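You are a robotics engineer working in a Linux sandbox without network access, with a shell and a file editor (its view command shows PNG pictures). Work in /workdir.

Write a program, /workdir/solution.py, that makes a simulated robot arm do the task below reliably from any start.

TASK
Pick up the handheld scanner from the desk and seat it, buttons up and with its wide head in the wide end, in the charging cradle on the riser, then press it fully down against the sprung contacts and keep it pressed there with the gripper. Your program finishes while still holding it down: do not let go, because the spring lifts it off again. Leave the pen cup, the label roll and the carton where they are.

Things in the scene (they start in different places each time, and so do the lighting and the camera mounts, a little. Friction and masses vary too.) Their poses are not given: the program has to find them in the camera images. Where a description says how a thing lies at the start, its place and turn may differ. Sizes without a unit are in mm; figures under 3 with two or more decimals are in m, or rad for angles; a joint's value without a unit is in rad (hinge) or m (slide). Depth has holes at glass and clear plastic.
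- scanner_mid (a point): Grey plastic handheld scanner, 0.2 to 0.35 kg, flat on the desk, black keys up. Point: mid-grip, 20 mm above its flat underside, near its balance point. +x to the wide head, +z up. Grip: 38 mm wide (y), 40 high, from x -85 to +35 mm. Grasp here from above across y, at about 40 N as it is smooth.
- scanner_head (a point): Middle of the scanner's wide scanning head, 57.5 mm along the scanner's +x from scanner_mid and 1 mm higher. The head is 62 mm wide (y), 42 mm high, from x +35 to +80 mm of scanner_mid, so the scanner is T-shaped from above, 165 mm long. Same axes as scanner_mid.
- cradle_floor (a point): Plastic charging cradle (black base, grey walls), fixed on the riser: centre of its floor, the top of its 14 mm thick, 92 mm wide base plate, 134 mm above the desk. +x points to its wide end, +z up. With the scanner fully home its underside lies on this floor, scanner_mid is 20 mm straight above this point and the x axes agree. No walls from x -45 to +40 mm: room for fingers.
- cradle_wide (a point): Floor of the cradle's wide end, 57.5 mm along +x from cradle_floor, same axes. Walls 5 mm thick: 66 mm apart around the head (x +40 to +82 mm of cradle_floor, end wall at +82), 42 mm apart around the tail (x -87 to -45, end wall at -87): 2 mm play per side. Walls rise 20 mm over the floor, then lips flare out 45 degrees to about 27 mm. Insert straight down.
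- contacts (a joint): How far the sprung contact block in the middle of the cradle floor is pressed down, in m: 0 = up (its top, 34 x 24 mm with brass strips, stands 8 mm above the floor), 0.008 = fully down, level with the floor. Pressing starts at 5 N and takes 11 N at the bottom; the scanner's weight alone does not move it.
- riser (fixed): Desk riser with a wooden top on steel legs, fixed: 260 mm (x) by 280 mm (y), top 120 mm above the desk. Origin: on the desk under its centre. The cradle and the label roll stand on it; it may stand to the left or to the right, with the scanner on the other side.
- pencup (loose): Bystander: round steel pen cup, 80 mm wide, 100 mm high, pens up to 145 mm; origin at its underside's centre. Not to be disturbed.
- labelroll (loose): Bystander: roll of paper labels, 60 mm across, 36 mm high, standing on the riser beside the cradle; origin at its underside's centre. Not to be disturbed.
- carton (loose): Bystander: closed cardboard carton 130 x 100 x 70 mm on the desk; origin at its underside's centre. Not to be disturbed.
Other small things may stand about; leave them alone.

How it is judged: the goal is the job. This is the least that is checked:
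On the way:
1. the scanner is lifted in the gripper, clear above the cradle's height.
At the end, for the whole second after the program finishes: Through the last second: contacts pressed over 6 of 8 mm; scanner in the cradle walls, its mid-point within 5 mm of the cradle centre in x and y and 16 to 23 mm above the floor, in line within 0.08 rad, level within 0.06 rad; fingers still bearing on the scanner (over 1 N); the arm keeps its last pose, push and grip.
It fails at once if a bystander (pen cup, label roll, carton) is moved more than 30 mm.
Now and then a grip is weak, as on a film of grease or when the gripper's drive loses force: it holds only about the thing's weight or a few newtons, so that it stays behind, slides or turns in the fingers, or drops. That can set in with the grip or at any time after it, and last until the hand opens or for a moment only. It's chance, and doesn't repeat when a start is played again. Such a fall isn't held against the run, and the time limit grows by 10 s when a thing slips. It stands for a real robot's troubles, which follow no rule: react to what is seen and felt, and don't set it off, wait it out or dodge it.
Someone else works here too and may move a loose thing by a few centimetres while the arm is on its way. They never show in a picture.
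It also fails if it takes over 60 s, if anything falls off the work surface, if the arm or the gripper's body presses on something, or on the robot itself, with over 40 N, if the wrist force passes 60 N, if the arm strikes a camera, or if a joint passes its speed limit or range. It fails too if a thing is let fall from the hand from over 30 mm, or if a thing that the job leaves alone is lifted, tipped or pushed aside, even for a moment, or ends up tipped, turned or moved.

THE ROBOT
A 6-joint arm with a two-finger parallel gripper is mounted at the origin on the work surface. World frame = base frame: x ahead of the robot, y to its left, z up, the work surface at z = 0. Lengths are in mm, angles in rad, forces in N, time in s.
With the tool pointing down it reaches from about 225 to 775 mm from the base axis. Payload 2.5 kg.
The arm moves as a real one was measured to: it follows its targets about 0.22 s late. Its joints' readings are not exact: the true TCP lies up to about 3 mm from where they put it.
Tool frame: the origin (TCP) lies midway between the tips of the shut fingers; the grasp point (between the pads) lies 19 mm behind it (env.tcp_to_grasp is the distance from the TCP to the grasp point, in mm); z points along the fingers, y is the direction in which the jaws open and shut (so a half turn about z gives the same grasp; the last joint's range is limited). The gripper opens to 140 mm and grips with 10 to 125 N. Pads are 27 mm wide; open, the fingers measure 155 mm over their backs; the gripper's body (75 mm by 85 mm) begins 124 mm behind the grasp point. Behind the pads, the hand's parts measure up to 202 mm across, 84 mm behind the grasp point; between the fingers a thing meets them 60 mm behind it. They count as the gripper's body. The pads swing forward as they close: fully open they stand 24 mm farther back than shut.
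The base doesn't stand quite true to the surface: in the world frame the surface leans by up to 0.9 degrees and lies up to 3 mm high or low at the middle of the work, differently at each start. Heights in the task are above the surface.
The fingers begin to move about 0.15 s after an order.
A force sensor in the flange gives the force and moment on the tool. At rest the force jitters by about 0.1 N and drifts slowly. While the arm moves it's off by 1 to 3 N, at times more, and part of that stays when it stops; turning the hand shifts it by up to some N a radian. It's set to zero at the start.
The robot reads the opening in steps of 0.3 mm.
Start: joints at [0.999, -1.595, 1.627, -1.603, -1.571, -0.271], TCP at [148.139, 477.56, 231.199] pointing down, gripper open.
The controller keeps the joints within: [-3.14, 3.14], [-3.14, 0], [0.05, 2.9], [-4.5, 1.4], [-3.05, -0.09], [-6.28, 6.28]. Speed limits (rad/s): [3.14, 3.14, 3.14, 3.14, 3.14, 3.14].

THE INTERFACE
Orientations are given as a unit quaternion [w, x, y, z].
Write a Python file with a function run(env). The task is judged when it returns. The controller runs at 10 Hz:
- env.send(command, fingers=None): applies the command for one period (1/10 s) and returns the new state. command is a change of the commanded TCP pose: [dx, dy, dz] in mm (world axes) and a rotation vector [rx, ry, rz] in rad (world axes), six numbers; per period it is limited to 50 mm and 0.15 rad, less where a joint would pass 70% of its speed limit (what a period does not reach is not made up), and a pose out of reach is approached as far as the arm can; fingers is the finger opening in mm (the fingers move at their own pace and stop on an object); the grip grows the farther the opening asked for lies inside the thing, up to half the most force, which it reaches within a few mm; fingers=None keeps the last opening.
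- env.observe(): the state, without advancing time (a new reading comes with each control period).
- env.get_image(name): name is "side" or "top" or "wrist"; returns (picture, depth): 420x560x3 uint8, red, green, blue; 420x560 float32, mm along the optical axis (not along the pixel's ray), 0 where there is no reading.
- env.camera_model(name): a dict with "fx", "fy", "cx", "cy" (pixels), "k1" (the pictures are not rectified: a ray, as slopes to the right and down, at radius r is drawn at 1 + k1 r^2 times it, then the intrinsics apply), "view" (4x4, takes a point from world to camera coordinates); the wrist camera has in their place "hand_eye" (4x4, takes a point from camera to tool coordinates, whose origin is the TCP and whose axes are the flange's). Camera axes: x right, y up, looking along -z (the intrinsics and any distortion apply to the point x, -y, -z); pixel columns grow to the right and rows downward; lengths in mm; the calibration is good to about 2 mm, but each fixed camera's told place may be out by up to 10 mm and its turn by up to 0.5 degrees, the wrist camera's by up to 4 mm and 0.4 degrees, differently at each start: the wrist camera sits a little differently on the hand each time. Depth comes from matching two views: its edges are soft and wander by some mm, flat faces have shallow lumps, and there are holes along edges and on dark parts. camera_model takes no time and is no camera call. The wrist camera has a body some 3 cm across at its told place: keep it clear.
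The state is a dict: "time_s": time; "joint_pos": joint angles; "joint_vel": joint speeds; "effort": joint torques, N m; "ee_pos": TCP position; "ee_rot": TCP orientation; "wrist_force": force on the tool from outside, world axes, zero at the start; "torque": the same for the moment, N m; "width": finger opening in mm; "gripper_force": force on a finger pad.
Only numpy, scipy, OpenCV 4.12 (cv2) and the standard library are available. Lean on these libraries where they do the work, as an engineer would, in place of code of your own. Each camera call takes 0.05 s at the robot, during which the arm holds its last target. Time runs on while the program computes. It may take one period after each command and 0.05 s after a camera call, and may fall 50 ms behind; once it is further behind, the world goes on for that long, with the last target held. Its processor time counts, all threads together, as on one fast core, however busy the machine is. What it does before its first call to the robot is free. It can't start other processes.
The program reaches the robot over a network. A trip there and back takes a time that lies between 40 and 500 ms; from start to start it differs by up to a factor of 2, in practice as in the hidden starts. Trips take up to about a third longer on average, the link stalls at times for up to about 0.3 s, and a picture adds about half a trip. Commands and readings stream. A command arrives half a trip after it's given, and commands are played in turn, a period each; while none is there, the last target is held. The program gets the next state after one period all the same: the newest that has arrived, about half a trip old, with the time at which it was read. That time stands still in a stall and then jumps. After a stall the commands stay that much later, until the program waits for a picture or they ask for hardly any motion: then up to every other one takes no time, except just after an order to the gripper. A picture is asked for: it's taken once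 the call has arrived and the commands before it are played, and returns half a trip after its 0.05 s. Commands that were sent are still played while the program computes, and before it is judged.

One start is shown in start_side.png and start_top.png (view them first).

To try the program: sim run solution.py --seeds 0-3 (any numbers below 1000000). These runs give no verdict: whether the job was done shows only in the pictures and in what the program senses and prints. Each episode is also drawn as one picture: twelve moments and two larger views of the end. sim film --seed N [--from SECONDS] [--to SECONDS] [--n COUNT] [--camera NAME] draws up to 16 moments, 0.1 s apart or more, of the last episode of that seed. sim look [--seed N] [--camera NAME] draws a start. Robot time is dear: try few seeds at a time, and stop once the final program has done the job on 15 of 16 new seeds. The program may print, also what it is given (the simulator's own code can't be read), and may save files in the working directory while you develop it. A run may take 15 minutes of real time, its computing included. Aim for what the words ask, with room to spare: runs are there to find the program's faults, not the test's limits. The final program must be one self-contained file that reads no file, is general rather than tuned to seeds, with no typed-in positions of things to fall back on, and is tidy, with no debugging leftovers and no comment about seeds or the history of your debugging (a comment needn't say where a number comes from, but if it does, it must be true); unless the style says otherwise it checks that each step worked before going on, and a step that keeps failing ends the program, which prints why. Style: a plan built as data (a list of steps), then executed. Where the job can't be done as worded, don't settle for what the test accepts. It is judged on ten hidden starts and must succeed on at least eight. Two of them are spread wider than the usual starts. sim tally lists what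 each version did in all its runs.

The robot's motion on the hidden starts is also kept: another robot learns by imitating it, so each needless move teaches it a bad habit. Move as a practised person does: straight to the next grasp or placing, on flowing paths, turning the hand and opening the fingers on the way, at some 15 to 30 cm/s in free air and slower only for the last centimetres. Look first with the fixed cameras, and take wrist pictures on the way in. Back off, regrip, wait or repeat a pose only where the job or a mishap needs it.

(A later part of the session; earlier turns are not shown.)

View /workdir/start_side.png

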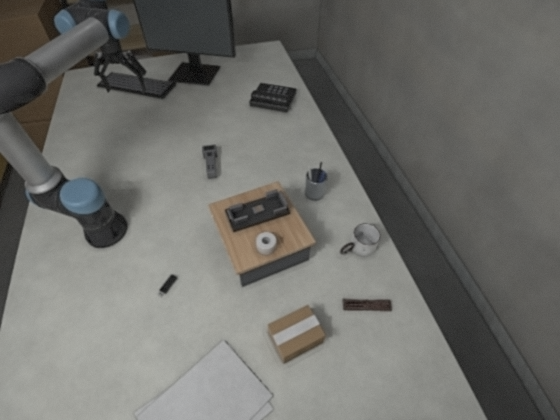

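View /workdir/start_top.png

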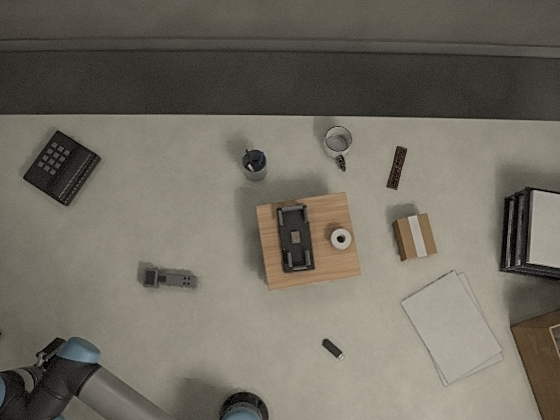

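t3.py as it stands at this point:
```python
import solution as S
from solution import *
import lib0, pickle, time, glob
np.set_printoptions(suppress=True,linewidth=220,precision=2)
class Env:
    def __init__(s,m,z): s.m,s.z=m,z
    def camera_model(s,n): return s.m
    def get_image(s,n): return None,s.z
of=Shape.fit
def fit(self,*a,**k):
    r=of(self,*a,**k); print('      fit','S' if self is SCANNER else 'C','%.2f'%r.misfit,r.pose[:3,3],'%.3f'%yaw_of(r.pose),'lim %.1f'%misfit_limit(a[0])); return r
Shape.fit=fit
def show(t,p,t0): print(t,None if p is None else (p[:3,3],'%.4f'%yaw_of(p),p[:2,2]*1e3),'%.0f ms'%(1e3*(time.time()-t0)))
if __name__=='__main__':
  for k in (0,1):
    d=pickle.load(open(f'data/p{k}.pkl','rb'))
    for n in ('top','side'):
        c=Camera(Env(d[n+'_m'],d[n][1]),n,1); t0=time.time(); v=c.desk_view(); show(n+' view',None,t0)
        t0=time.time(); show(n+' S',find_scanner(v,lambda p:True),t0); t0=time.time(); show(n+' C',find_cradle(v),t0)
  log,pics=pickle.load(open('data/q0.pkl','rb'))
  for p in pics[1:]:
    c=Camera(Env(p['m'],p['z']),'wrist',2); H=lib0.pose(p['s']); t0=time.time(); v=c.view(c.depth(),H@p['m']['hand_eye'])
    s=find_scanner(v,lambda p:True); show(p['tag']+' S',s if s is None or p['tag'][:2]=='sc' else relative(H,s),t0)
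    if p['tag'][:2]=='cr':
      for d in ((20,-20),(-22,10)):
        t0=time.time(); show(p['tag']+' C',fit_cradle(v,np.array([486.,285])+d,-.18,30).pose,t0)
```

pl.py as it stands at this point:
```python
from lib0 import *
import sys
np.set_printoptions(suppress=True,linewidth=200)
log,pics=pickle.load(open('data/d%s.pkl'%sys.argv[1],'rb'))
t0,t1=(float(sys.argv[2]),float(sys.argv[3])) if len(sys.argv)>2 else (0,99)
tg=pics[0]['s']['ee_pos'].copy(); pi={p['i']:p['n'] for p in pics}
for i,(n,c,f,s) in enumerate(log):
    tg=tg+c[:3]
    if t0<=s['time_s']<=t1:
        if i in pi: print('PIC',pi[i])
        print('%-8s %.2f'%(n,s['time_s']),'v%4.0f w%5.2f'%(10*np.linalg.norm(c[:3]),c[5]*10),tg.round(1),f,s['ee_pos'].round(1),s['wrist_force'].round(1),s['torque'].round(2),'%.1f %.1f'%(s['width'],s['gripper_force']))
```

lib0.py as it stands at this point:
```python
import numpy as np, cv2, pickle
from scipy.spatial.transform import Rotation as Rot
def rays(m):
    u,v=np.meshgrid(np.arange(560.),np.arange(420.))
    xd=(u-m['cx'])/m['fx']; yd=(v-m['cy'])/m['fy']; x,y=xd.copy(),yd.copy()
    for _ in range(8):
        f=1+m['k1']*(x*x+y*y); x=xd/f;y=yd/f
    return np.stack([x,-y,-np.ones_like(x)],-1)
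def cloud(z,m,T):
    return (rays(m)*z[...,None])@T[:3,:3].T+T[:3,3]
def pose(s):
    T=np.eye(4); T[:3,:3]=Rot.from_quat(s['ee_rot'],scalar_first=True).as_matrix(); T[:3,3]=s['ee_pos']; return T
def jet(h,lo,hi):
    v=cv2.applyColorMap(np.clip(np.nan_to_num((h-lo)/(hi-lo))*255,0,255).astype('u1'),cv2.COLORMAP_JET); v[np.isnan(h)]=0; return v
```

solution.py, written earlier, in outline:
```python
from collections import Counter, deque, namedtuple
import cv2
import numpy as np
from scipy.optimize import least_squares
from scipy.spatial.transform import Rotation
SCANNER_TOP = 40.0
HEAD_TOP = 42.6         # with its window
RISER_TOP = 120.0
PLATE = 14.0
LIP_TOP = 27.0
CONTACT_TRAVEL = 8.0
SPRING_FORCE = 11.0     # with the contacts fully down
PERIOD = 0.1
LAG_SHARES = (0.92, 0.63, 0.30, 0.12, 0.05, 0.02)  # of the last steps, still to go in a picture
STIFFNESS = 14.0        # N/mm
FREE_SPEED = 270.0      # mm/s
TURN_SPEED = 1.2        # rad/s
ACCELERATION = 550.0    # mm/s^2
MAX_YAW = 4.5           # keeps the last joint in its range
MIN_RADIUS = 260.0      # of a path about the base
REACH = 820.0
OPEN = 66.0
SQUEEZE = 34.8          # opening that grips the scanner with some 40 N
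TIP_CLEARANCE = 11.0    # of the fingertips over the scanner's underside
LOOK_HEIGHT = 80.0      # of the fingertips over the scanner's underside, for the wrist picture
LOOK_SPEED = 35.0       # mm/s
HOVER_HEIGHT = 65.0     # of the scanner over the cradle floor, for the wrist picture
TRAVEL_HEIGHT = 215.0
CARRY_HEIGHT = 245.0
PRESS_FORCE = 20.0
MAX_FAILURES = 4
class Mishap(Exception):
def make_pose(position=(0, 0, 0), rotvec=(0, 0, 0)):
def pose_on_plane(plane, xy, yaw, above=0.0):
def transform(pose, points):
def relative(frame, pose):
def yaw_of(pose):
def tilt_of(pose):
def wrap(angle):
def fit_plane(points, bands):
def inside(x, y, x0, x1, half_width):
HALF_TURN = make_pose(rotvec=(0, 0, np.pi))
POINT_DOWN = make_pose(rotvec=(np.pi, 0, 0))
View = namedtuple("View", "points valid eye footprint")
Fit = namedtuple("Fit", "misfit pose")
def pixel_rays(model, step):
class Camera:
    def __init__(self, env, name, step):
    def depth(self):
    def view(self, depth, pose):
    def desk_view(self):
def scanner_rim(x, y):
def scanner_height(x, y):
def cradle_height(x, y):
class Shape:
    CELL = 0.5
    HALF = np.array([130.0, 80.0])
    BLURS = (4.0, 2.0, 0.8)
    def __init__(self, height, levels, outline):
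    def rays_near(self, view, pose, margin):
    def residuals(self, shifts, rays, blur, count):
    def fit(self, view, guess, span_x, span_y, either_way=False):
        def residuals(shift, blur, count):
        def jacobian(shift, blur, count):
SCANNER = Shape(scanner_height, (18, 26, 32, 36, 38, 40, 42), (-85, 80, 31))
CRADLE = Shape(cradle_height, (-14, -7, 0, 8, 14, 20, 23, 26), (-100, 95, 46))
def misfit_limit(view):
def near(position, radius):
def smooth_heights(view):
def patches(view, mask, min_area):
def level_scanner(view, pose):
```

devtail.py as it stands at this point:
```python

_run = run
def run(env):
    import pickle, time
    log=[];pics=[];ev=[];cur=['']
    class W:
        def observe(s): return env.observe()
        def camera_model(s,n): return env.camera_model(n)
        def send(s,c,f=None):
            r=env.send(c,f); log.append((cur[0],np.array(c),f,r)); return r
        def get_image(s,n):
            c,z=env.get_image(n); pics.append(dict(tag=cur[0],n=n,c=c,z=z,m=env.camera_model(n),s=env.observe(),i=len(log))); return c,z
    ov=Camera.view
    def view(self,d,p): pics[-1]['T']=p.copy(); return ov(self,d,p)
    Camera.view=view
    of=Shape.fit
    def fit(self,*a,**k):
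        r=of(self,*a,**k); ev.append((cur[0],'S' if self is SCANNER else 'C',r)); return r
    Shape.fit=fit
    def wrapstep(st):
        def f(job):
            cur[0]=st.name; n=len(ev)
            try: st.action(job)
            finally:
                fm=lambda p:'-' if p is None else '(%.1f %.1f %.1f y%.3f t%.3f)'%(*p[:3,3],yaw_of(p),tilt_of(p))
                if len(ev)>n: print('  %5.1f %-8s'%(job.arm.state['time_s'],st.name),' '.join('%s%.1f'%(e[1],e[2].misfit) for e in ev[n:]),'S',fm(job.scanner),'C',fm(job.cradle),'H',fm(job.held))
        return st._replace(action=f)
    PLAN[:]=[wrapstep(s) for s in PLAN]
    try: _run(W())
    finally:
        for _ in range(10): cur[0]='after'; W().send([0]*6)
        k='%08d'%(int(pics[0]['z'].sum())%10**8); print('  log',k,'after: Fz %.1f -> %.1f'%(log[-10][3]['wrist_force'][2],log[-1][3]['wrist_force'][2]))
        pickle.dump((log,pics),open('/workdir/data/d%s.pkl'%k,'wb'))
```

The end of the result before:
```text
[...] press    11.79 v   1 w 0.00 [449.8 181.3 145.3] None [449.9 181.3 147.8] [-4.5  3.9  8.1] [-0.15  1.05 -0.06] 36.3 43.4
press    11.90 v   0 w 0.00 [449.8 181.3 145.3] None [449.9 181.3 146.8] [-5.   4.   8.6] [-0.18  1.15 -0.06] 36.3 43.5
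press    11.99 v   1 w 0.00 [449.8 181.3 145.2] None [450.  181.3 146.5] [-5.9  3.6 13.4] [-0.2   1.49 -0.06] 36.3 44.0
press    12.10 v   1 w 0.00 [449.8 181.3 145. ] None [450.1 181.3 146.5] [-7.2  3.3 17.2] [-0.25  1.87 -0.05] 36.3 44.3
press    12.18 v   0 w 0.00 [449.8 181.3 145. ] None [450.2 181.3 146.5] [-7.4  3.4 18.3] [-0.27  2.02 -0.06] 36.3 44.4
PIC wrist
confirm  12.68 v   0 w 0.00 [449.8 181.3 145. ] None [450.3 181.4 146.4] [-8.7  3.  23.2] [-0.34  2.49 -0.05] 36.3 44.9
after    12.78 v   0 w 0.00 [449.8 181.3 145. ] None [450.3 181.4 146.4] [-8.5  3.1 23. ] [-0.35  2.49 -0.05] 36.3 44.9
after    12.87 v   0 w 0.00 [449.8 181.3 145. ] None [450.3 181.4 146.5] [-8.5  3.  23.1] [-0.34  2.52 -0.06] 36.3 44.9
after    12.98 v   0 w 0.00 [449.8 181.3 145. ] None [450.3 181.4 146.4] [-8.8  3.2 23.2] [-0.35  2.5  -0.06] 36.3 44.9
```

```bash
cd /workdir; python3 - <<'E'
s=open('devtail.py').read()
s=s.replace('''            r=env.send(c,f); log''','''            if FAULT:
                if f is not None: st['f']=f
                st['n']+=cur[0]==FAULT[0]
                if st['n']==FAULT[1] and not st['done']: st['on']=st['done']=True; print('  fault on at %.1f'%env.observe()['time_s'])
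                if st['on'] and (st['f']>50 or st['k']>=FAULT[3]): st['on']=False; f=st['f']
                if st['on']: f=FAULT[2]; st['k']+=1
            r=env.send(c,f)
            if FAULT and st['on'] and FAULT[4] and r['gripper_force']>.3: r=dict(r,gripper_force=43.)
            log''').replace("log=[];","st=dict(f=140,n=0,on=False,done=False,k=0);log=[];").replace("def wrapstep(st):","def wrapstep(sp):").replace("st.name","sp.name").replace("st.action","sp.action").replace("st._replace","sp._replace")
open('devtail.py','w').write(s)
E
cat > dev.sh <<'E'
(cat solution.py; echo "FAULT = ${2:-None}"; cat devtail.py) > dev.py; sim run dev.py --seeds $1
E
bash dev.sh 9 "('carry',1,38.9,999,True)"; bash dev.sh 10 "('carry',14,39.5,999,True)";  bash dev.sh 11 "('insert',6,38.3,999,True)"
```

```text
seed 9: ran (18.63 s, 0.34 s of it while the program computed)
  peaks (forces smoothed over 0.04 s; joint_speed as a share of its limit): {'wrist_N': 18.25, 'joint_speed': 0.35}; upsets: ['scanner was moved 22 mm at 3.0 s']
  printed:
        0.0 survey   S2.8 S2.6 C3.8 C2.5 S (599.5 189.9 0.5 y2.498 t0.000) C (476.9 -232.4 133.1 y0.069 t0.000) H -
        3.7 approach S1.1 S (581.4 181.4 -1.3 y2.500 t0.009) C (476.9 -232.4 133.1 y0.069 t0.000) H -
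      fault on at 5.2
    6.0 s, carry: the scanner slipped out of the fingers.
        6.8 search   S1.4 S (582.1 183.8 -0.4 y2.500 t0.009) C (476.9 -232.4 133.1 y0.069 t0.000) H (-0.0 0.0 11.0 y0.000 t0.000)
        7.7 approach S1.5 S (581.8 183.7 -1.1 y2.502 t0.010) C (476.9 -232.4 133.1 y0.069 t0.000) H (-0.0 0.0 11.0 y0.000 t0.000)
       12.7 aim      S1.4 C1.1 S (472.1 -213.1 207.0 y0.101 t0.001) C (480.0 -237.9 137.2 y0.075 t0.009) H (-0.8 2.2 12.1 y-0.003 t0.001)
    Seated, off by [2.  0.6 0.2] mm, 0.004 rad out of line, 0.002 rad out of level; holding it down with 20 N.
       16.1 confirm  S1.7 C1.5 S (480.5 -237.7 136.3 y0.073 t0.010) C (478.6 -238.4 136.2 y0.069 t0.009) H (-0.5 1.9 12.0 y-0.001 t0.004)
      log 33548960 after: Fz 17.2 -> 17.3
seed 9 drawn, picture: /workdir/pics/film_15_9.png
1 run
seed 10: ran (22.02 s, 0.61 s of it while the program computed)
  peaks (forces smoothed over 0.04 s; joint_speed as a share of its limit): {'wrist_N': 19.08, 'joint_speed': 0.28}
  printed:
        0.0 survey   S3.4 S2.2 C4.0 C3.5 S (492.3 -190.7 -1.3 y-1.580 t0.000) C (540.0 324.2 134.9 y-0.174 t0.000) H -
        4.7 approach S1.5 S (494.4 -198.0 0.2 y-1.573 t0.011) C (540.0 324.2 134.9 y-0.174 t0.000) H -
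      fault on at 7.5
    8.4 s, carry: the scanner slipped out of the fingers.
        9.2 search   S6.2 S1.0 S (450.6 -70.3 1.6 y-1.054 t0.024) C (540.0 324.2 134.9 y-0.174 t0.000) H (0.0 0.0 11.0 y3.142 t0.000)
       11.6 approach S1.3 S (448.0 -70.4 1.5 y-1.071 t0.012) C (540.0 324.2 134.9 y-0.174 t0.000) H (0.0 0.0 11.0 y3.142 t0.000)
       16.3 aim      S0.8 C0.9 S (535.1 299.1 208.8 y-0.183 t0.004) C (542.6 317.6 136.9 y-0.189 t0.009) H (-0.8 -2.2 11.9 y3.138 t0.004)
    Seated, off by [-0.1  0.5  0.1] mm, 0.007 rad out of line, 0.006 rad out of level; holding it down with 18 N.
       19.6 confirm  S5.4 S5.8 S1.6 C1.1 S (542.1 317.8 136.6 y-0.194 t0.013) C (542.1 317.3 136.4 y-0.187 t0.010) H (0.1 -2.3 11.9 y-3.141 t0.008)
      log 25515168 after: Fz 16.2 -> 16.2
seed 10 drawn, picture: /workdir/pics/film_16_10.png
1 run
seed 11: ran (18.7 s, 0.46 s of it while the program computed)
  peaks (forces smoothed over 0.04 s; joint_speed as a share of its limit): {'wrist_N': 23.06, 'joint_speed': 0.33}
  printed:
        0.0 survey   S2.9 S2.3 C3.8 C2.6 S (588.9 -258.4 -0.4 y-0.887 t0.000) C (454.6 135.4 133.8 y-0.235 t0.000) H -
        5.2 approach S1.5 S (598.2 -255.0 -3.2 y-0.882 t0.014) C (454.6 135.4 133.8 y-0.235 t0.000) H -
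        9.8 aim      S1.0 C1.1 S (464.9 114.5 208.1 y-0.242 t0.003) C (464.5 140.2 128.8 y-0.244 t0.012) H (-1.8 1.7 11.9 y3.139 t0.003)
      fault on at 10.4
    12.2 s, press: the fingers slide along the scanner.
       13.9 regrip   S6.4 S5.3 S1.3 S (465.1 139.8 136.5 y-0.247 t0.010) C (464.5 140.2 128.8 y-0.244 t0.012) H (-0.0 0.0 11.0 y-3.142 t0.000)
    Seated, off by [0.1 2.  0.1] mm, 0.001 rad out of line, 0.004 rad out of level; holding it down with 23 N.
       16.2 confirm  S6.1 S5.9 S1.4 C1.2 S (464.6 141.3 128.3 y-0.244 t0.010) C (464.1 139.4 128.2 y-0.243 t0.011) H (1.4 2.0 10.8 y3.139 t0.002)
      log 23020224 after: Fz 20.9 -> 20.9
seed 11 drawn, picture: /workdir/pics/film_17_11.png
1 run
```

```bash
cd /workdir; cat > ov.py <<'E'
from solution import *
import pickle,sys,lib0
from t3 import Env
import t3; Shape.fit=t3.of
np.set_printoptions(suppress=True,linewidth=220,precision=2)
def proj(P,T,m):
    c=transform(np.linalg.inv(T),P); x=c[:,0]/-c[:,2]; y=c[:,1]/c[:,2]; f=1+m['k1']*(x*x+y*y); return np.c_[m['cx']+m['fx']*x*f,m['cy']+m['fy']*y*f]
def rect(x0,x1,y0,y1,z): return np.array([[x0,y0,z],[x1,y0,z],[x1,y1,z],[x0,y1,z]],float)
rows=[]
for k in sys.argv[1:]:
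    log,pics=pickle.load(open('data/d%s.pkl'%k,'rb')); row=[]
    v=Camera(Env(pics[0]['m'],pics[0]['z']),'top',1).desk_view(); c=find_cradle(v)
    for p in [p for p in pics if p['tag'] in('aim','confirm')][-2:]:
        cam=Camera(Env(p['m'],p['z']),'wrist',2); v=cam.view(cam.depth(),p['T']); H=p['T']@np.linalg.inv(p['m']['hand_eye'])
        c=fit_cradle(v,c[:2,3],yaw_of(c),30).pose; s=find_scanner(v,near(H[:3,3],80))
        im=cv2.resize((255*(p['c'][...,::-1]/255)**.6).astype('u1'),None,fx=3,fy=3,interpolation=cv2.INTER_CUBIC)
        for T,rs,col in ((c,[rect(-100,95,-46,46,0),rect(40,82,33,43,24),rect(40,82,-33,-43,24),rect(82,92,-33,33,24),rect(-97,-87,-21,21,24),rect(-87,-45,21,31,24),rect(-87,-45,-21,-31,24)],(0,255,0)),(s,[rect(35,80,-31,31,38),rect(-85,35,-19,19,36)],(0,0,255))):
            for r in rs: cv2.polylines(im,[((proj(transform(T,r),p['T'],p['m'])*3+1)*16).astype('i4')],True,col,1,cv2.LINE_AA,4)
        row.append(im[150:950,400:1300]); print(k,p['tag'],c[:3,3],s[:3,3],'hand',H[:3,3],'state',p['s']['ee_pos'])
    rows.append(np.hstack(row))
cv2.imwrite('m.png',np.vstack(rows))
E
python3 ov.py 33548960 24422304; python3 pl.py 33548960 11.8 16.2
```

View /workdir/m.png

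View /workdir/pics/film_16_10.png

```text
33548960 aim [ 479.99 -237.91  137.24] [ 472.08 -213.12  207.03] hand [ 472.68 -210.86  219.13] state [ 471.71 -213.89  213.45]
33548960 confirm [ 478.67 -238.45  136.19] [ 480.5  -237.67  136.34] hand [ 480.88 -235.65  148.37] state [ 480.88 -235.65  148.37]
24422304 aim [ 402.83 -183.51  132.47] [ 398.06 -163.95  207.58] hand [ 399.41 -162.75  219.67] state [ 396.6  -165.55  213.53]
24422304 confirm [ 401.43 -184.07  131.31] [ 403.61 -183.88  131.34] hand [ 404.43 -182.79  143.4 ] state [ 404.43 -182.79  143.4 ]
carry    11.87 v 163 w-0.93 [ 478.7 -189.1  235.7] None [ 496.5 -127.1  243.9] [-1.4 -1.7 -2.2] [ 0.   -0.04  0.03] 36.3 42.0
carry    11.97 v 129 w-0.70 [ 475.6 -200.5  230.8] None [ 490.8 -147.6  242.4] [-1.5 -1.7 -3. ] [-0.03 -0.04  0.03] 36.3 42.0
carry    12.07 v 104 w-0.50 [ 473.3 -208.7  224.8] None [ 486.1 -164.1  240.1] [-1.7 -2.2 -3.8] [-0.07 -0.02  0.05] 36.3 42.0
carry    12.12 v  80 w-0.29 [ 472.  -213.4  218.5] None [ 483.8 -172.4  238.5] [-2.1 -0.8 -4.3] [-0.09 -0.02  0.03] 36.3 42.0
carry    12.27 v  57 w-0.11 [ 471.5 -215.2  213.2] None [ 478.  -192.8  232.2] [-1.8 -2.8 -3.3] [-0.13 -0.01  0.04] 36.3 42.0
carry    12.36 v  41 w-0.02 [ 471.4 -215.6  209.1] None [ 475.5 -200.9  228.4] [-2.2 -2.1 -3.1] [-0.11 -0.    0.05] 36.3 42.0
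PIC wrist
insert   12.90 v  44 w 0.00 [ 472.9 -218.8  206.6] None [ 471.3 -215.2  209.7] [-2.3 -2.2 -3. ] [-0.   -0.04  0.05] 36.3 42.0
insert   13.01 v  75 w 0.01 [ 475.5 -224.   201.8] None [ 471.3 -215.4  209.1] [-2.3 -2.  -3.1] [ 0.03 -0.02  0.05] 36.3 42.0
insert   13.10 v  76 w 0.01 [ 477.7 -228.7  196.2] None [ 471.9 -216.5  208.2] [-2.5 -1.3 -3. ] [ 0.05 -0.01  0.06] 36.3 42.0
insert   13.19 v  76 w 0.01 [ 479.5 -232.5  189.9] None [ 473.1 -219.1  206. ] [-2.9 -2.5 -2.9] [ 0.03 -0.03  0.06] 36.3 42.0
insert   13.29 v  76 w 0.00 [ 480.6 -234.8  182.8] None [ 474.9 -222.8  202.2] [-2.4 -2.  -3.1] [ 0.01 -0.04  0.06] 36.3 42.0
insert   13.41 v  73 w 0.00 [ 480.8 -235.3  175.5] None [ 477.1 -227.5  196.5] [-2.6 -1.8 -3.3] [-0.02 -0.06  0.06] 36.3 42.0
insert   13.51 v  55 w 0.00 [ 480.7 -235.4  170.1] None [ 478.7 -230.9  190.4] [-2.1 -2.  -3.5] [-0.02 -0.06  0.05] 36.3 42.0
insert   13.60 v  39 w 0.00 [ 480.7 -235.4  166.1] None [ 479.7 -233.1  184.4] [-2.  -1.7 -3.4] [-0.03 -0.07  0.05] 36.3 42.0
insert   13.62 v  28 w 0.00 [ 480.7 -235.4  163.3] None [ 479.9 -233.4  182.7] [-2.1 -1.7 -3.6] [-0.01 -0.07  0.05] 36.3 42.0
press    13.80 v  25 w 0.00 [ 480.7 -235.4  160.8] None [ 480.5 -234.8  172.6] [-2.1 -1.8 -3.5] [ 0.01 -0.06  0.06] 36.3 42.0
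press    13.91 v  25 w 0.00 [ 480.7 -235.5  158.3] None [ 480.5 -235.1  168.3] [-2.2 -2.1 -3.5] [ 0.01 -0.05  0.06] 36.3 42.0
press    13.98 v  25 w 0.00 [ 480.7 -235.5  155.8] None [ 480.6 -235.2  166. ] [-1.7 -2.2 -3.3] [ 0.02 -0.04  0.06] 36.3 42.0
press    14.10 v  25 w 0.00 [ 480.7 -235.5  153.3] None [ 480.6 -235.3  162.7] [-2.3 -1.7 -3. ] [ 0.02 -0.04  0.06] 36.3 42.0
press    14.21 v  23 w 0.00 [ 480.7 -235.5  151. ] None [ 480.6 -235.3  159.9] [-2.  -2.  -3.7] [ 0.01 -0.06  0.05] 36.3 42.0
press    14.31 v  13 w 0.00 [ 480.7 -235.5  149.7] None [ 480.6 -235.3  157.4] [-1.7 -1.8 -3.6] [ 0.01 -0.06  0.05] 36.3 42.0
press    14.40 v   7 w 0.00 [ 480.7 -235.5  149. ] None [ 480.6 -235.4  155.3] [-2.9 -1.3  2.5] [0.49 0.47 0.05] 36.3 42.6
press    14.50 v   4 w 0.00 [ 480.7 -235.5  148.6] None [ 480.7 -235.4  153.2] [-3.6 -0.9  3.7] [0.6  0.62 0.04] 36.3 42.7
press    14.59 v   2 w 0.00 [ 480.7 -235.5  148.4] None [ 480.7 -235.5  151.6] [-3.9 -0.4  5.4] [0.67 0.72 0.04] 36.3 42.8
press    14.69 v   1 w 0.00 [ 480.7 -235.6  148.3] None [ 480.7 -235.5  150.4] [-4.  -0.4  6.2] [0.72 0.79 0.04] 36.3 42.9
press    14.80 v   1 w 0.00 [ 480.7 -235.6  148.2] None [ 480.7 -235.5  149.6] [-4.6  0.1  6.6] [0.76 0.84 0.04] 36.3 43.0
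press    14.91 v   0 w 0.00 [ 480.7 -235.6  148.2] None [ 480.7 -235.5  149.1] [-4.4  0.2  7.2] [0.77 0.87 0.04] 36.3 43.0
press    15.01 v   1 w 0.00 [ 480.7 -235.6  148. ] None [ 480.7 -235.5  148.9] [-4.6  0.3  7.4] [0.79 0.89 0.03] 36.3 43.0
press    15.10 v   2 w 0.00 [ 480.7 -235.6  147.8] None [ 480.7 -235.5  148.8] [-4.7  0.6  7.4] [0.8  0.9  0.03] 36.3 43.0
press    15.21 v   2 w 0.00 [ 480.7 -235.6  147.6] None [ 480.7 -235.5  148.6] [-4.5  0.2  7.7] [0.81 0.9  0.04] 36.3 43.0
press    15.31 v   2 w 0.00 [ 480.7 -235.6  147.5] None [ 480.7 -235.5  148.5] [-4.4  0.3  7.5] [0.81 0.92 0.03] 36.3 43.1
press    15.41 v   1 w 0.00 [ 480.7 -235.6  147.3] None [ 480.7 -235.5  148.5] [-5.5  0.7 10.1] [1.03 1.21 0.03] 36.3 43.3
press    15.49 v   1 w 0.00 [ 480.7 -235.6  147.3] None [ 480.8 -235.6  148.4] [-5.7  0.7 11.5] [1.09 1.28 0.05] 36.3 43.4
press    15.60 v   0 w 0.00 [ 480.7 -235.6  147.3] None [ 480.8 -235.6  148.4] [-6.1  1.3 13.9] [1.29 1.51 0.04] 36.3 43.7
press    15.71 v   0 w 0.00 [ 480.7 -235.6  147.3] None [ 480.8 -235.6  148.4] [-6.5  1.4 15.6] [1.41 1.67 0.06] 36.3 43.8
PIC wrist
confirm  16.14 v   0 w 0.00 [ 480.7 -235.6  147.3] None [ 480.9 -235.6  148.4] [-7.   1.8 17.2] [1.55 1.82 0.05] 36.3 44.0
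```

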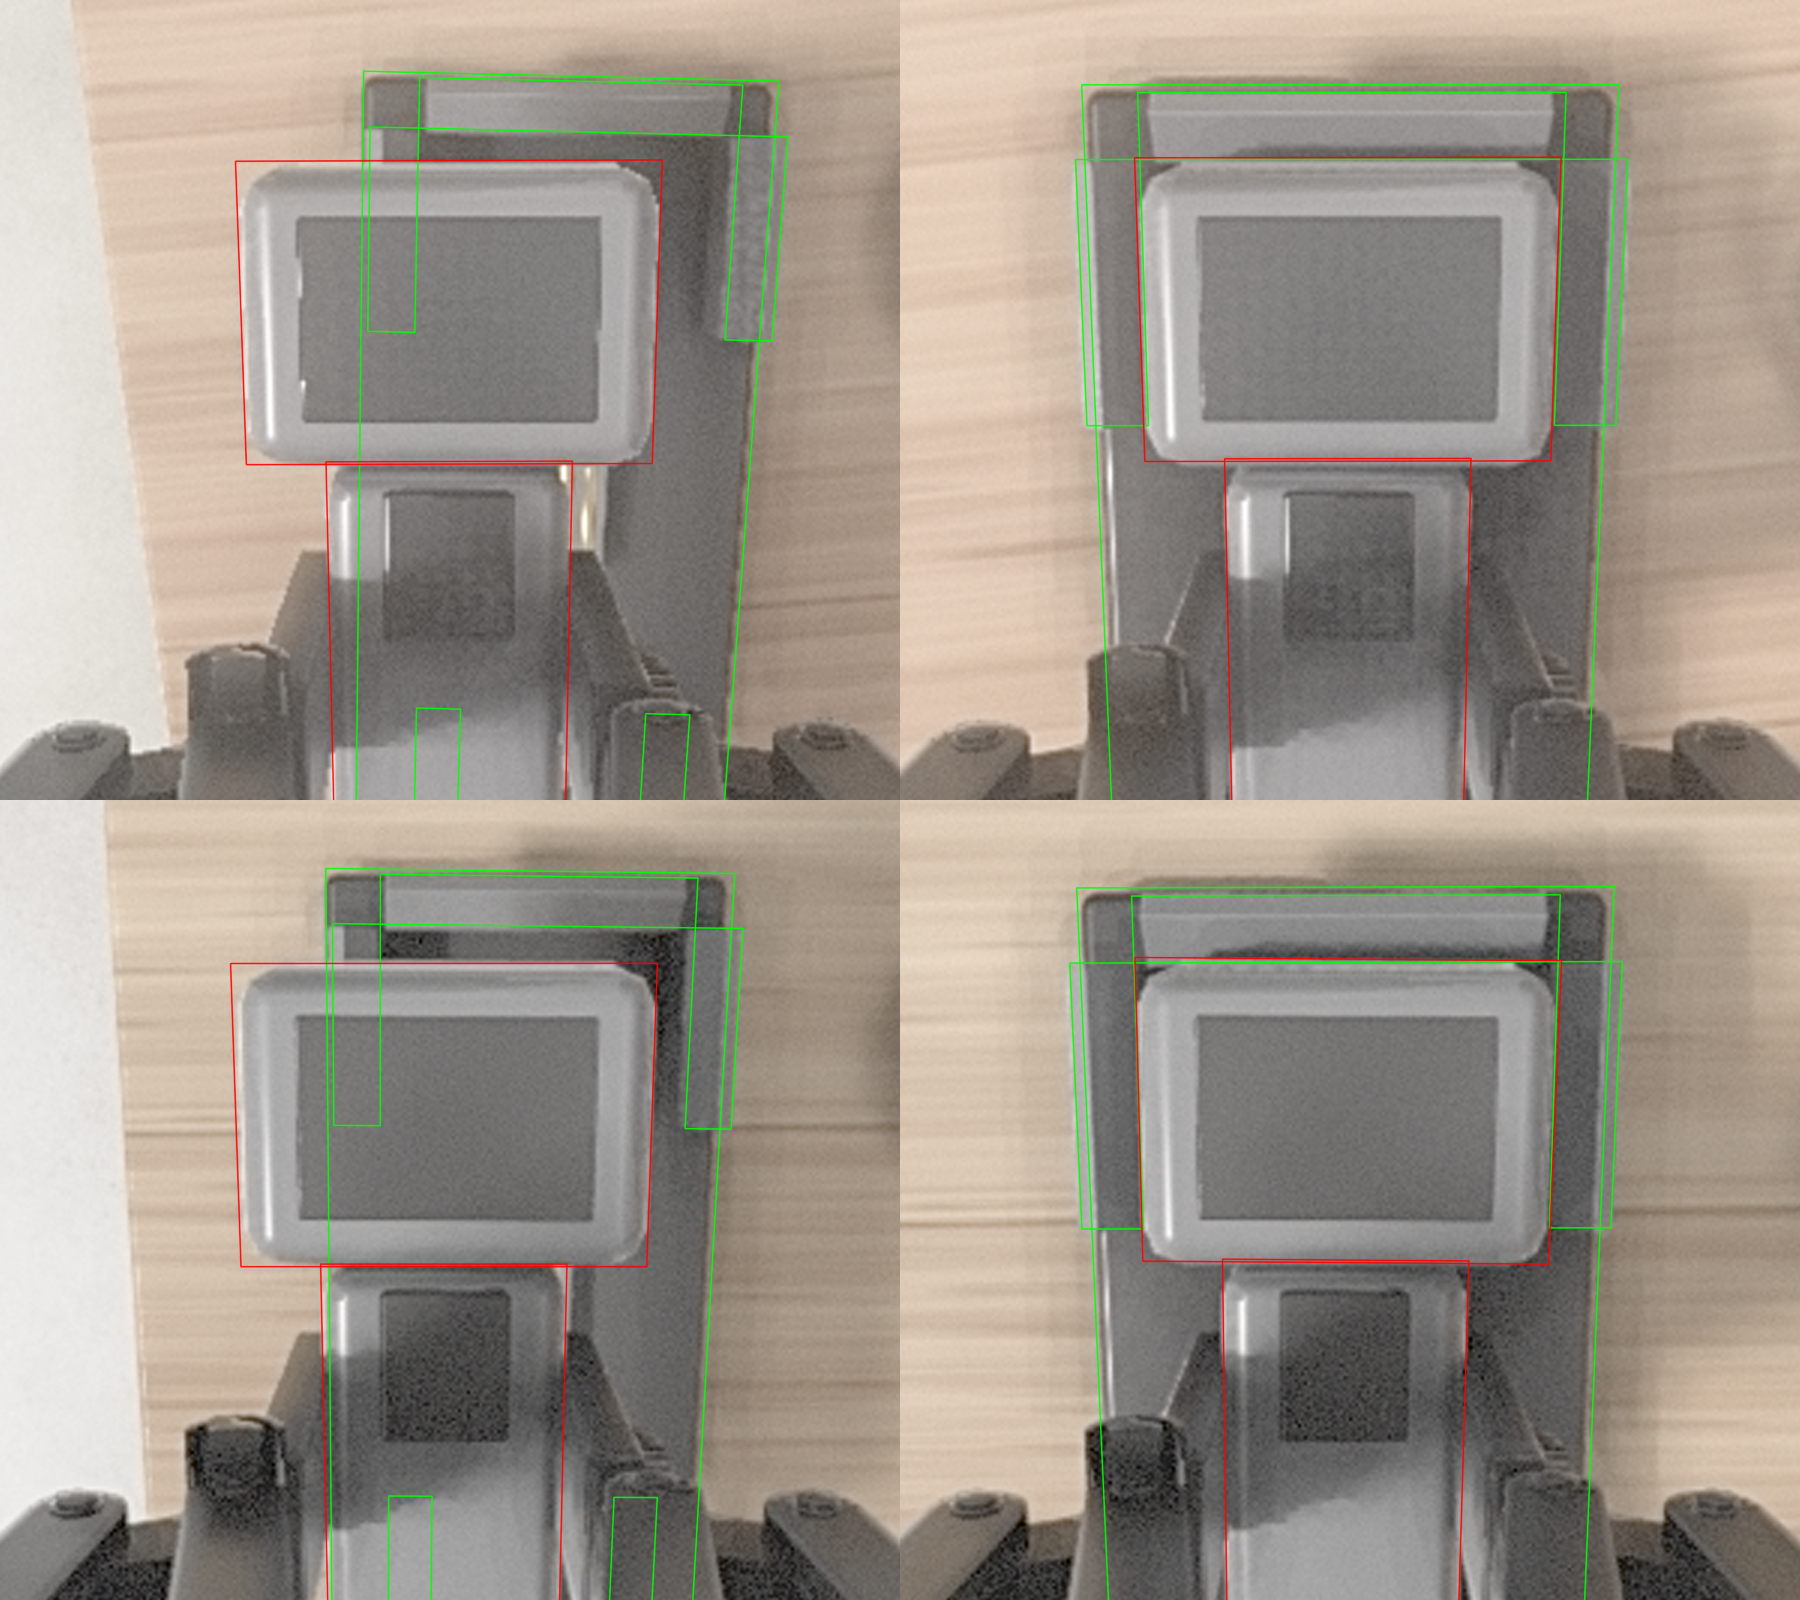

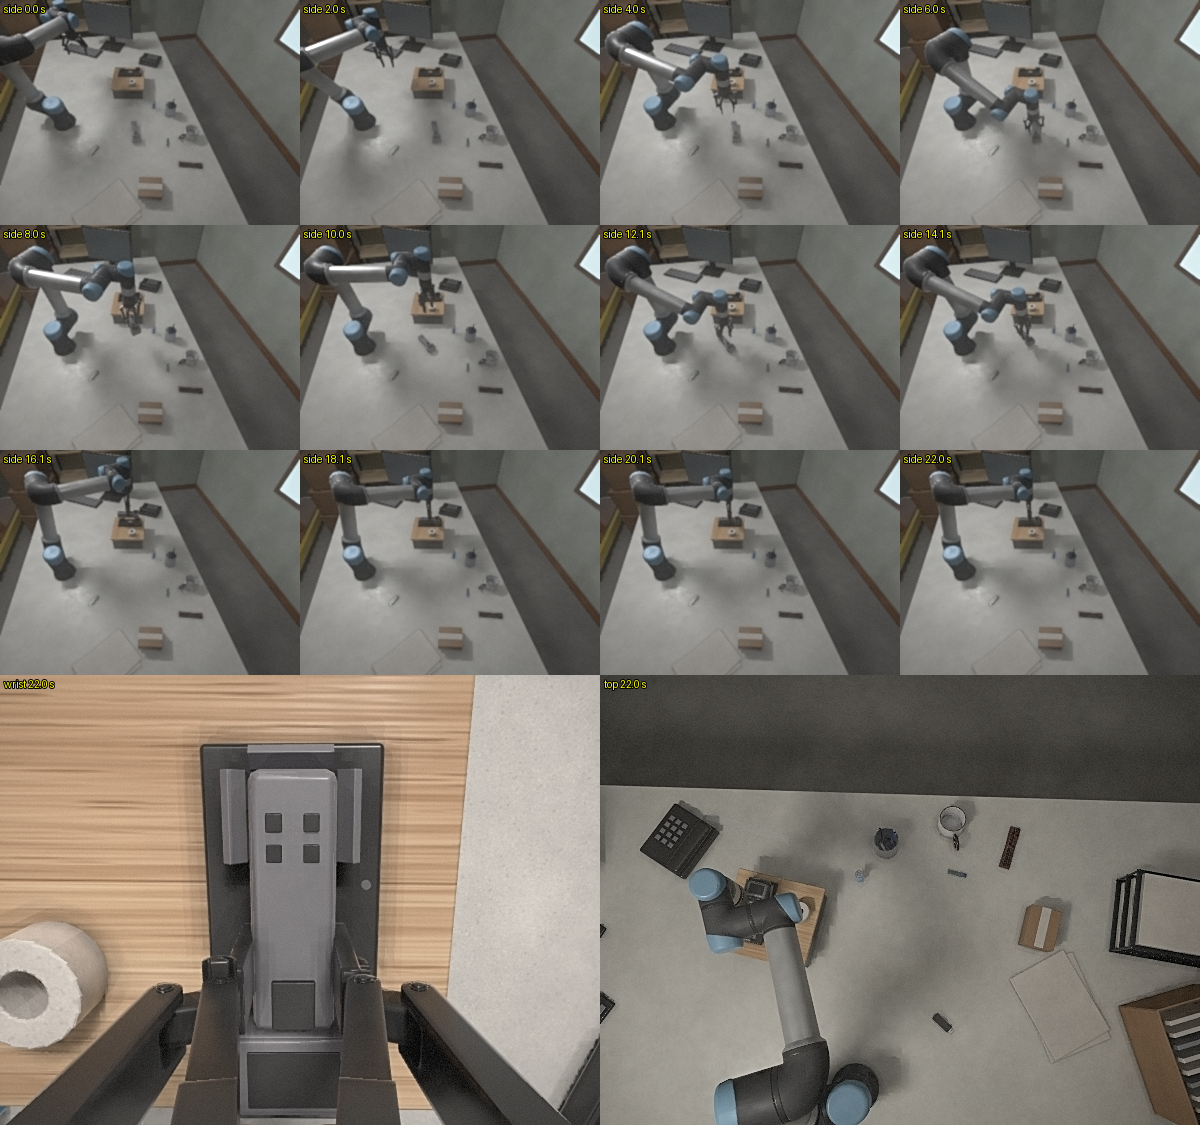

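```bash
cd /workdir; bash dev.sh 12 "('carry',1,38.35,999,True)"; bash dev.sh 6 "('carry',22,39.5,999,True)";  bash dev.sh 7 "('carry',31,39.5,999,False)"
```

```text
seed 12: ran (18.1 s, 0.25 s of it while the program computed)
  peaks (forces smoothed over 0.04 s; joint_speed as a share of its limit): {'wrist_N': 17.94, 'joint_speed': 0.23}
  printed:
        0.0 survey   S2.9 S2.4 C4.2 C2.5 S (484.0 165.1 -0.0 y1.132 t0.000) C (569.4 -146.0 133.2 y-0.265 t0.000) H -
        3.6 approach S1.1 S (490.9 167.5 0.7 y1.130 t0.013) C (569.4 -146.0 133.2 y-0.265 t0.000) H -
      fault on at 5.0
    5.8 s, carry: the scanner slipped out of the fingers.
    6.0 s, set down: the scanner slipped out of the fingers.
        7.0 search   S1.4 S (491.3 168.0 1.1 y1.130 t0.011) C (569.4 -146.0 133.2 y-0.265 t0.000) H (0.0 -0.0 11.0 y-0.000 t0.000)
        7.9 approach S1.0 S (491.3 167.6 0.8 y1.128 t0.012) C (569.4 -146.0 133.2 y-0.265 t0.000) H (0.0 -0.0 11.0 y-0.000 t0.000)
       12.1 aim      S1.2 C1.2 S (554.2 -120.5 207.2 y-0.243 t0.003) C (578.6 -151.3 138.1 y-0.268 t0.014) H (-0.2 -0.3 12.0 y0.002 t0.003)
    Seated, off by [ 1.5 -0.3  0.2] mm, 0.006 rad out of line, 0.001 rad out of level; holding it down with 19 N.
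       15.6 confirm  S1.8 C1.7 S (579.2 -151.7 137.8 y-0.270 t0.013) C (577.8 -151.1 137.6 y-0.263 t0.013) H (0.1 -0.1 12.0 y0.004 t0.002)
      log 25336960 after: Fz 16.6 -> 16.9
seed 12 drawn, picture: /workdir/pics/film_18_12.png
1 run
seed 6: ran (18.02 s, 0.18 s of it while the program computed)
  peaks (forces smoothed over 0.04 s; joint_speed as a share of its limit): {'wrist_N': 13.64, 'joint_speed': 0.25}
  printed:
        0.0 survey   S2.8 S2.4 C3.8 C2.9 S (492.7 -211.1 -1.2 y0.185 t0.000) C (489.1 200.3 133.9 y-0.162 t0.000) H -
        4.7 approach S1.4 S (493.6 -212.2 6.0 y0.207 t0.009) C (489.1 200.3 133.9 y-0.162 t0.000) H -
      fault on at 8.2
    8.8 s, carry: the scanner slipped out of the fingers.
        9.7 search   S2.8 S (471.8 61.3 86.6 y2.970 t0.018) C (489.1 200.3 133.9 y-0.162 t0.000) H (0.0 -0.0 11.0 y-0.000 t0.000)
    11.2 s, approach: the scanner is not under the hand.
       12.2 search   S6.7 S1.9 S (471.8 61.3 86.6 y2.970 t0.018) C (489.1 200.3 133.9 y-0.162 t0.000) H (0.0 -0.0 11.0 y-0.000 t0.000)
    12.2 s, search: no scanner lying top up is to be seen.
       13.2 search   S6.2 S2.5 S (471.8 61.3 86.6 y2.970 t0.018) C (489.1 200.3 133.9 y-0.162 t0.000) H (0.0 -0.0 11.0 y-0.000 t0.000)
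    13.2 s, search: no scanner lying top up is to be seen.
       14.0 search   S6.2 S2.5 S (471.8 61.3 86.6 y2.970 t0.018) C (489.1 200.3 133.9 y-0.162 t0.000) H (0.0 -0.0 11.0 y-0.000 t0.000)
    14.0 s, search: no scanner lying top up is to be seen.
       15.1 search   S6.6 S2.0 S (471.8 61.3 86.6 y2.970 t0.018) C (489.1 200.3 133.9 y-0.162 t0.000) H (0.0 -0.0 11.0 y-0.000 t0.000)
    15.1 s, search: no scanner lying top up is to be seen.
    Giving up: 'search' keeps failing.
      log 13808576 after: Fz 0.0 -> 0.1
seed 6 drawn, picture: /workdir/pics/film_19_6.png
1 run
seed 7: stopped at 23.97 s: the force at the wrist passed 60 N (23.97 s, 0.36 s of it while the program computed)
  peaks (forces smoothed over 0.04 s; joint_speed as a share of its limit): {'wrist_N': 60.67, 'joint_speed': 0.37}
  printed:
        0.0 survey   S3.4 S2.8 C3.7 C2.3 S (573.3 236.5 -1.3 y0.491 t0.000) C (459.1 -260.0 133.1 y-0.218 t0.000) H -
        3.6 approach S1.5 S (579.6 239.3 6.4 y0.491 t0.011) C (459.1 -260.0 133.1 y-0.218 t0.000) H -
      fault on at 8.0
        8.4 aim      S1.4 C1.2 S (454.0 -234.4 201.7 y-0.215 t0.010) C (462.7 -261.4 133.9 y-0.206 t0.011) H (-1.0 -0.7 17.4 y0.004 t0.009)
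    8.8 s, insert: the scanner slipped out of the fingers.
        9.4 regrip   S3.1 S (445.8 -264.2 150.6 y2.994 t0.060) C (462.7 -261.4 133.9 y-0.206 t0.011) H (-1.0 -0.7 17.4 y0.004 t0.009)
    9.4 s, regrip: the scanner is not between the walls.
       10.8 search   S2.0 S2.4 S (530.8 -503.6 27.9 y2.909 t0.034) C (462.7 -261.4 133.9 y-0.206 t0.011) H (-1.0 -0.7 17.4 y0.004 t0.009)
    13.2 s, approach: the scanner is not under the hand.
       14.2 search   S3.2 S (447.7 -266.2 149.0 y-0.247 t0.147) C (462.7 -261.4 133.9 y-0.206 t0.011) H (-1.0 -0.7 17.4 y0.004 t0.009)
       16.6 approach S6.0 S6.5 S3.1 S (446.0 -260.0 150.3 y2.863 t0.059) C (462.7 -261.4 133.9 y-0.206 t0.011) H (-1.0 -0.7 17.4 y0.004 t0.009)
       21.6 aim      S0.9 C0.8 S (492.6 -267.5 208.6 y-0.147 t0.040) C (462.2 -261.2 134.0 y-0.201 t0.019) H (-48.7 0.3 9.8 y3.127 t0.035)
seed 7 drawn, picture: /workdir/pics/film_20_7.png
1 run
```

View /workdir/pics/film_19_6.png

View /workdir/pics/film_20_7.png

```bash
cd /workdir; ls -lt data | head -5; cat > sh.py <<'E'
from lib0 import *
import sys
log,pics=pickle.load(open('data/d%s.pkl'%sys.argv[1],'rb')); ims=[]
for i in map(int,sys.argv[2:]):
    p=pics[i]; c=(255*(p['c'][...,::-1]/255.)**.7).astype('u1').copy(); cv2.putText(c,'%d %s'%(i,p['tag']),(5,20),0,.7,(0,255,255),2)
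    h=cloud(p['z'],p['m'],p['T'])[...,2]; h[p['z']==0]=np.nan; ims.append(np.hstack([c,jet(h,0,220)]))
print([(i,p['tag'],p['n']) for i,p in enumerate(pics)]); cv2.imwrite('m.png',np.vstack(ims))
E
python3 sh.py 13808576 3 4 5
```

View /workdir/m.png

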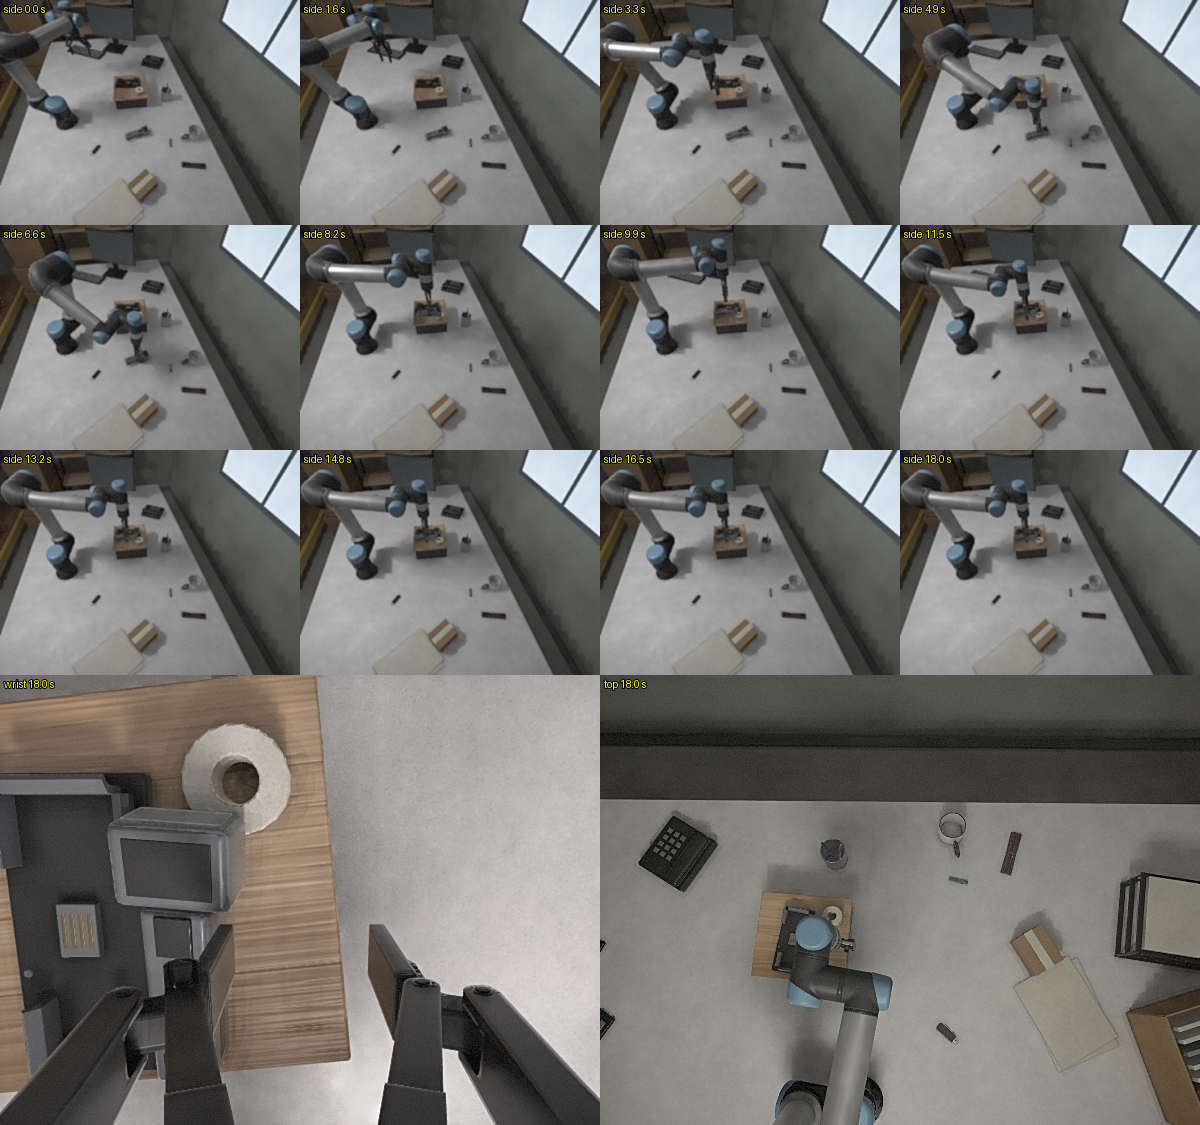

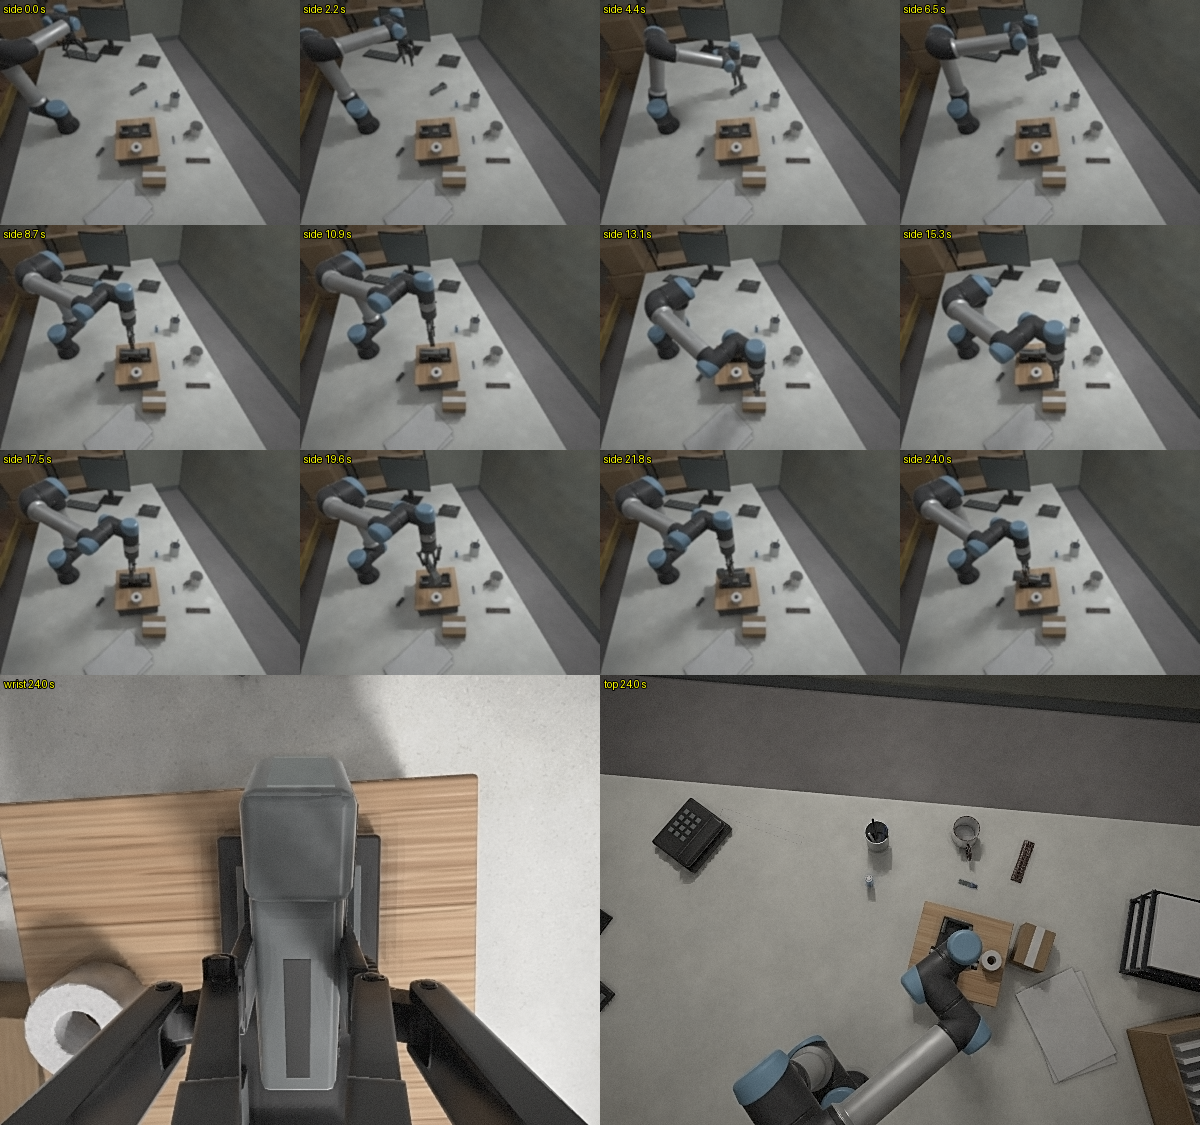

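```text
total 157392
-rw-r--r-- 1 agent agent 28079951 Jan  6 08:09 d13808576.pkl
-rw-r--r-- 1 agent agent 11617796 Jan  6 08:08 d25336960.pkl
-rw-r--r-- 1 agent agent  9973958 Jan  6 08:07 d23020224.pkl
-rw-r--r-- 1 agent agent 13286644 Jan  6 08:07 d25515168.pkl
[(0, 'survey', 'top'), (1, 'survey', 'side'), (2, 'approach', 'wrist'), (3, 'search', 'wrist'), (4, 'approach', 'wrist'), (5, 'search', 'wrist'), (6, 'search', 'top'), (7, 'search', 'side'), (8, 'search', 'wrist'), (9, 'search', 'top'), (10, 'search', 'side'), (11, 'search', 'wrist'), (12, 'search', 'top'), (13, 'search', 'side'), (14, 'search', 'wrist'), (15, 'search', 'top'), (16, 'search', 'side')]
```

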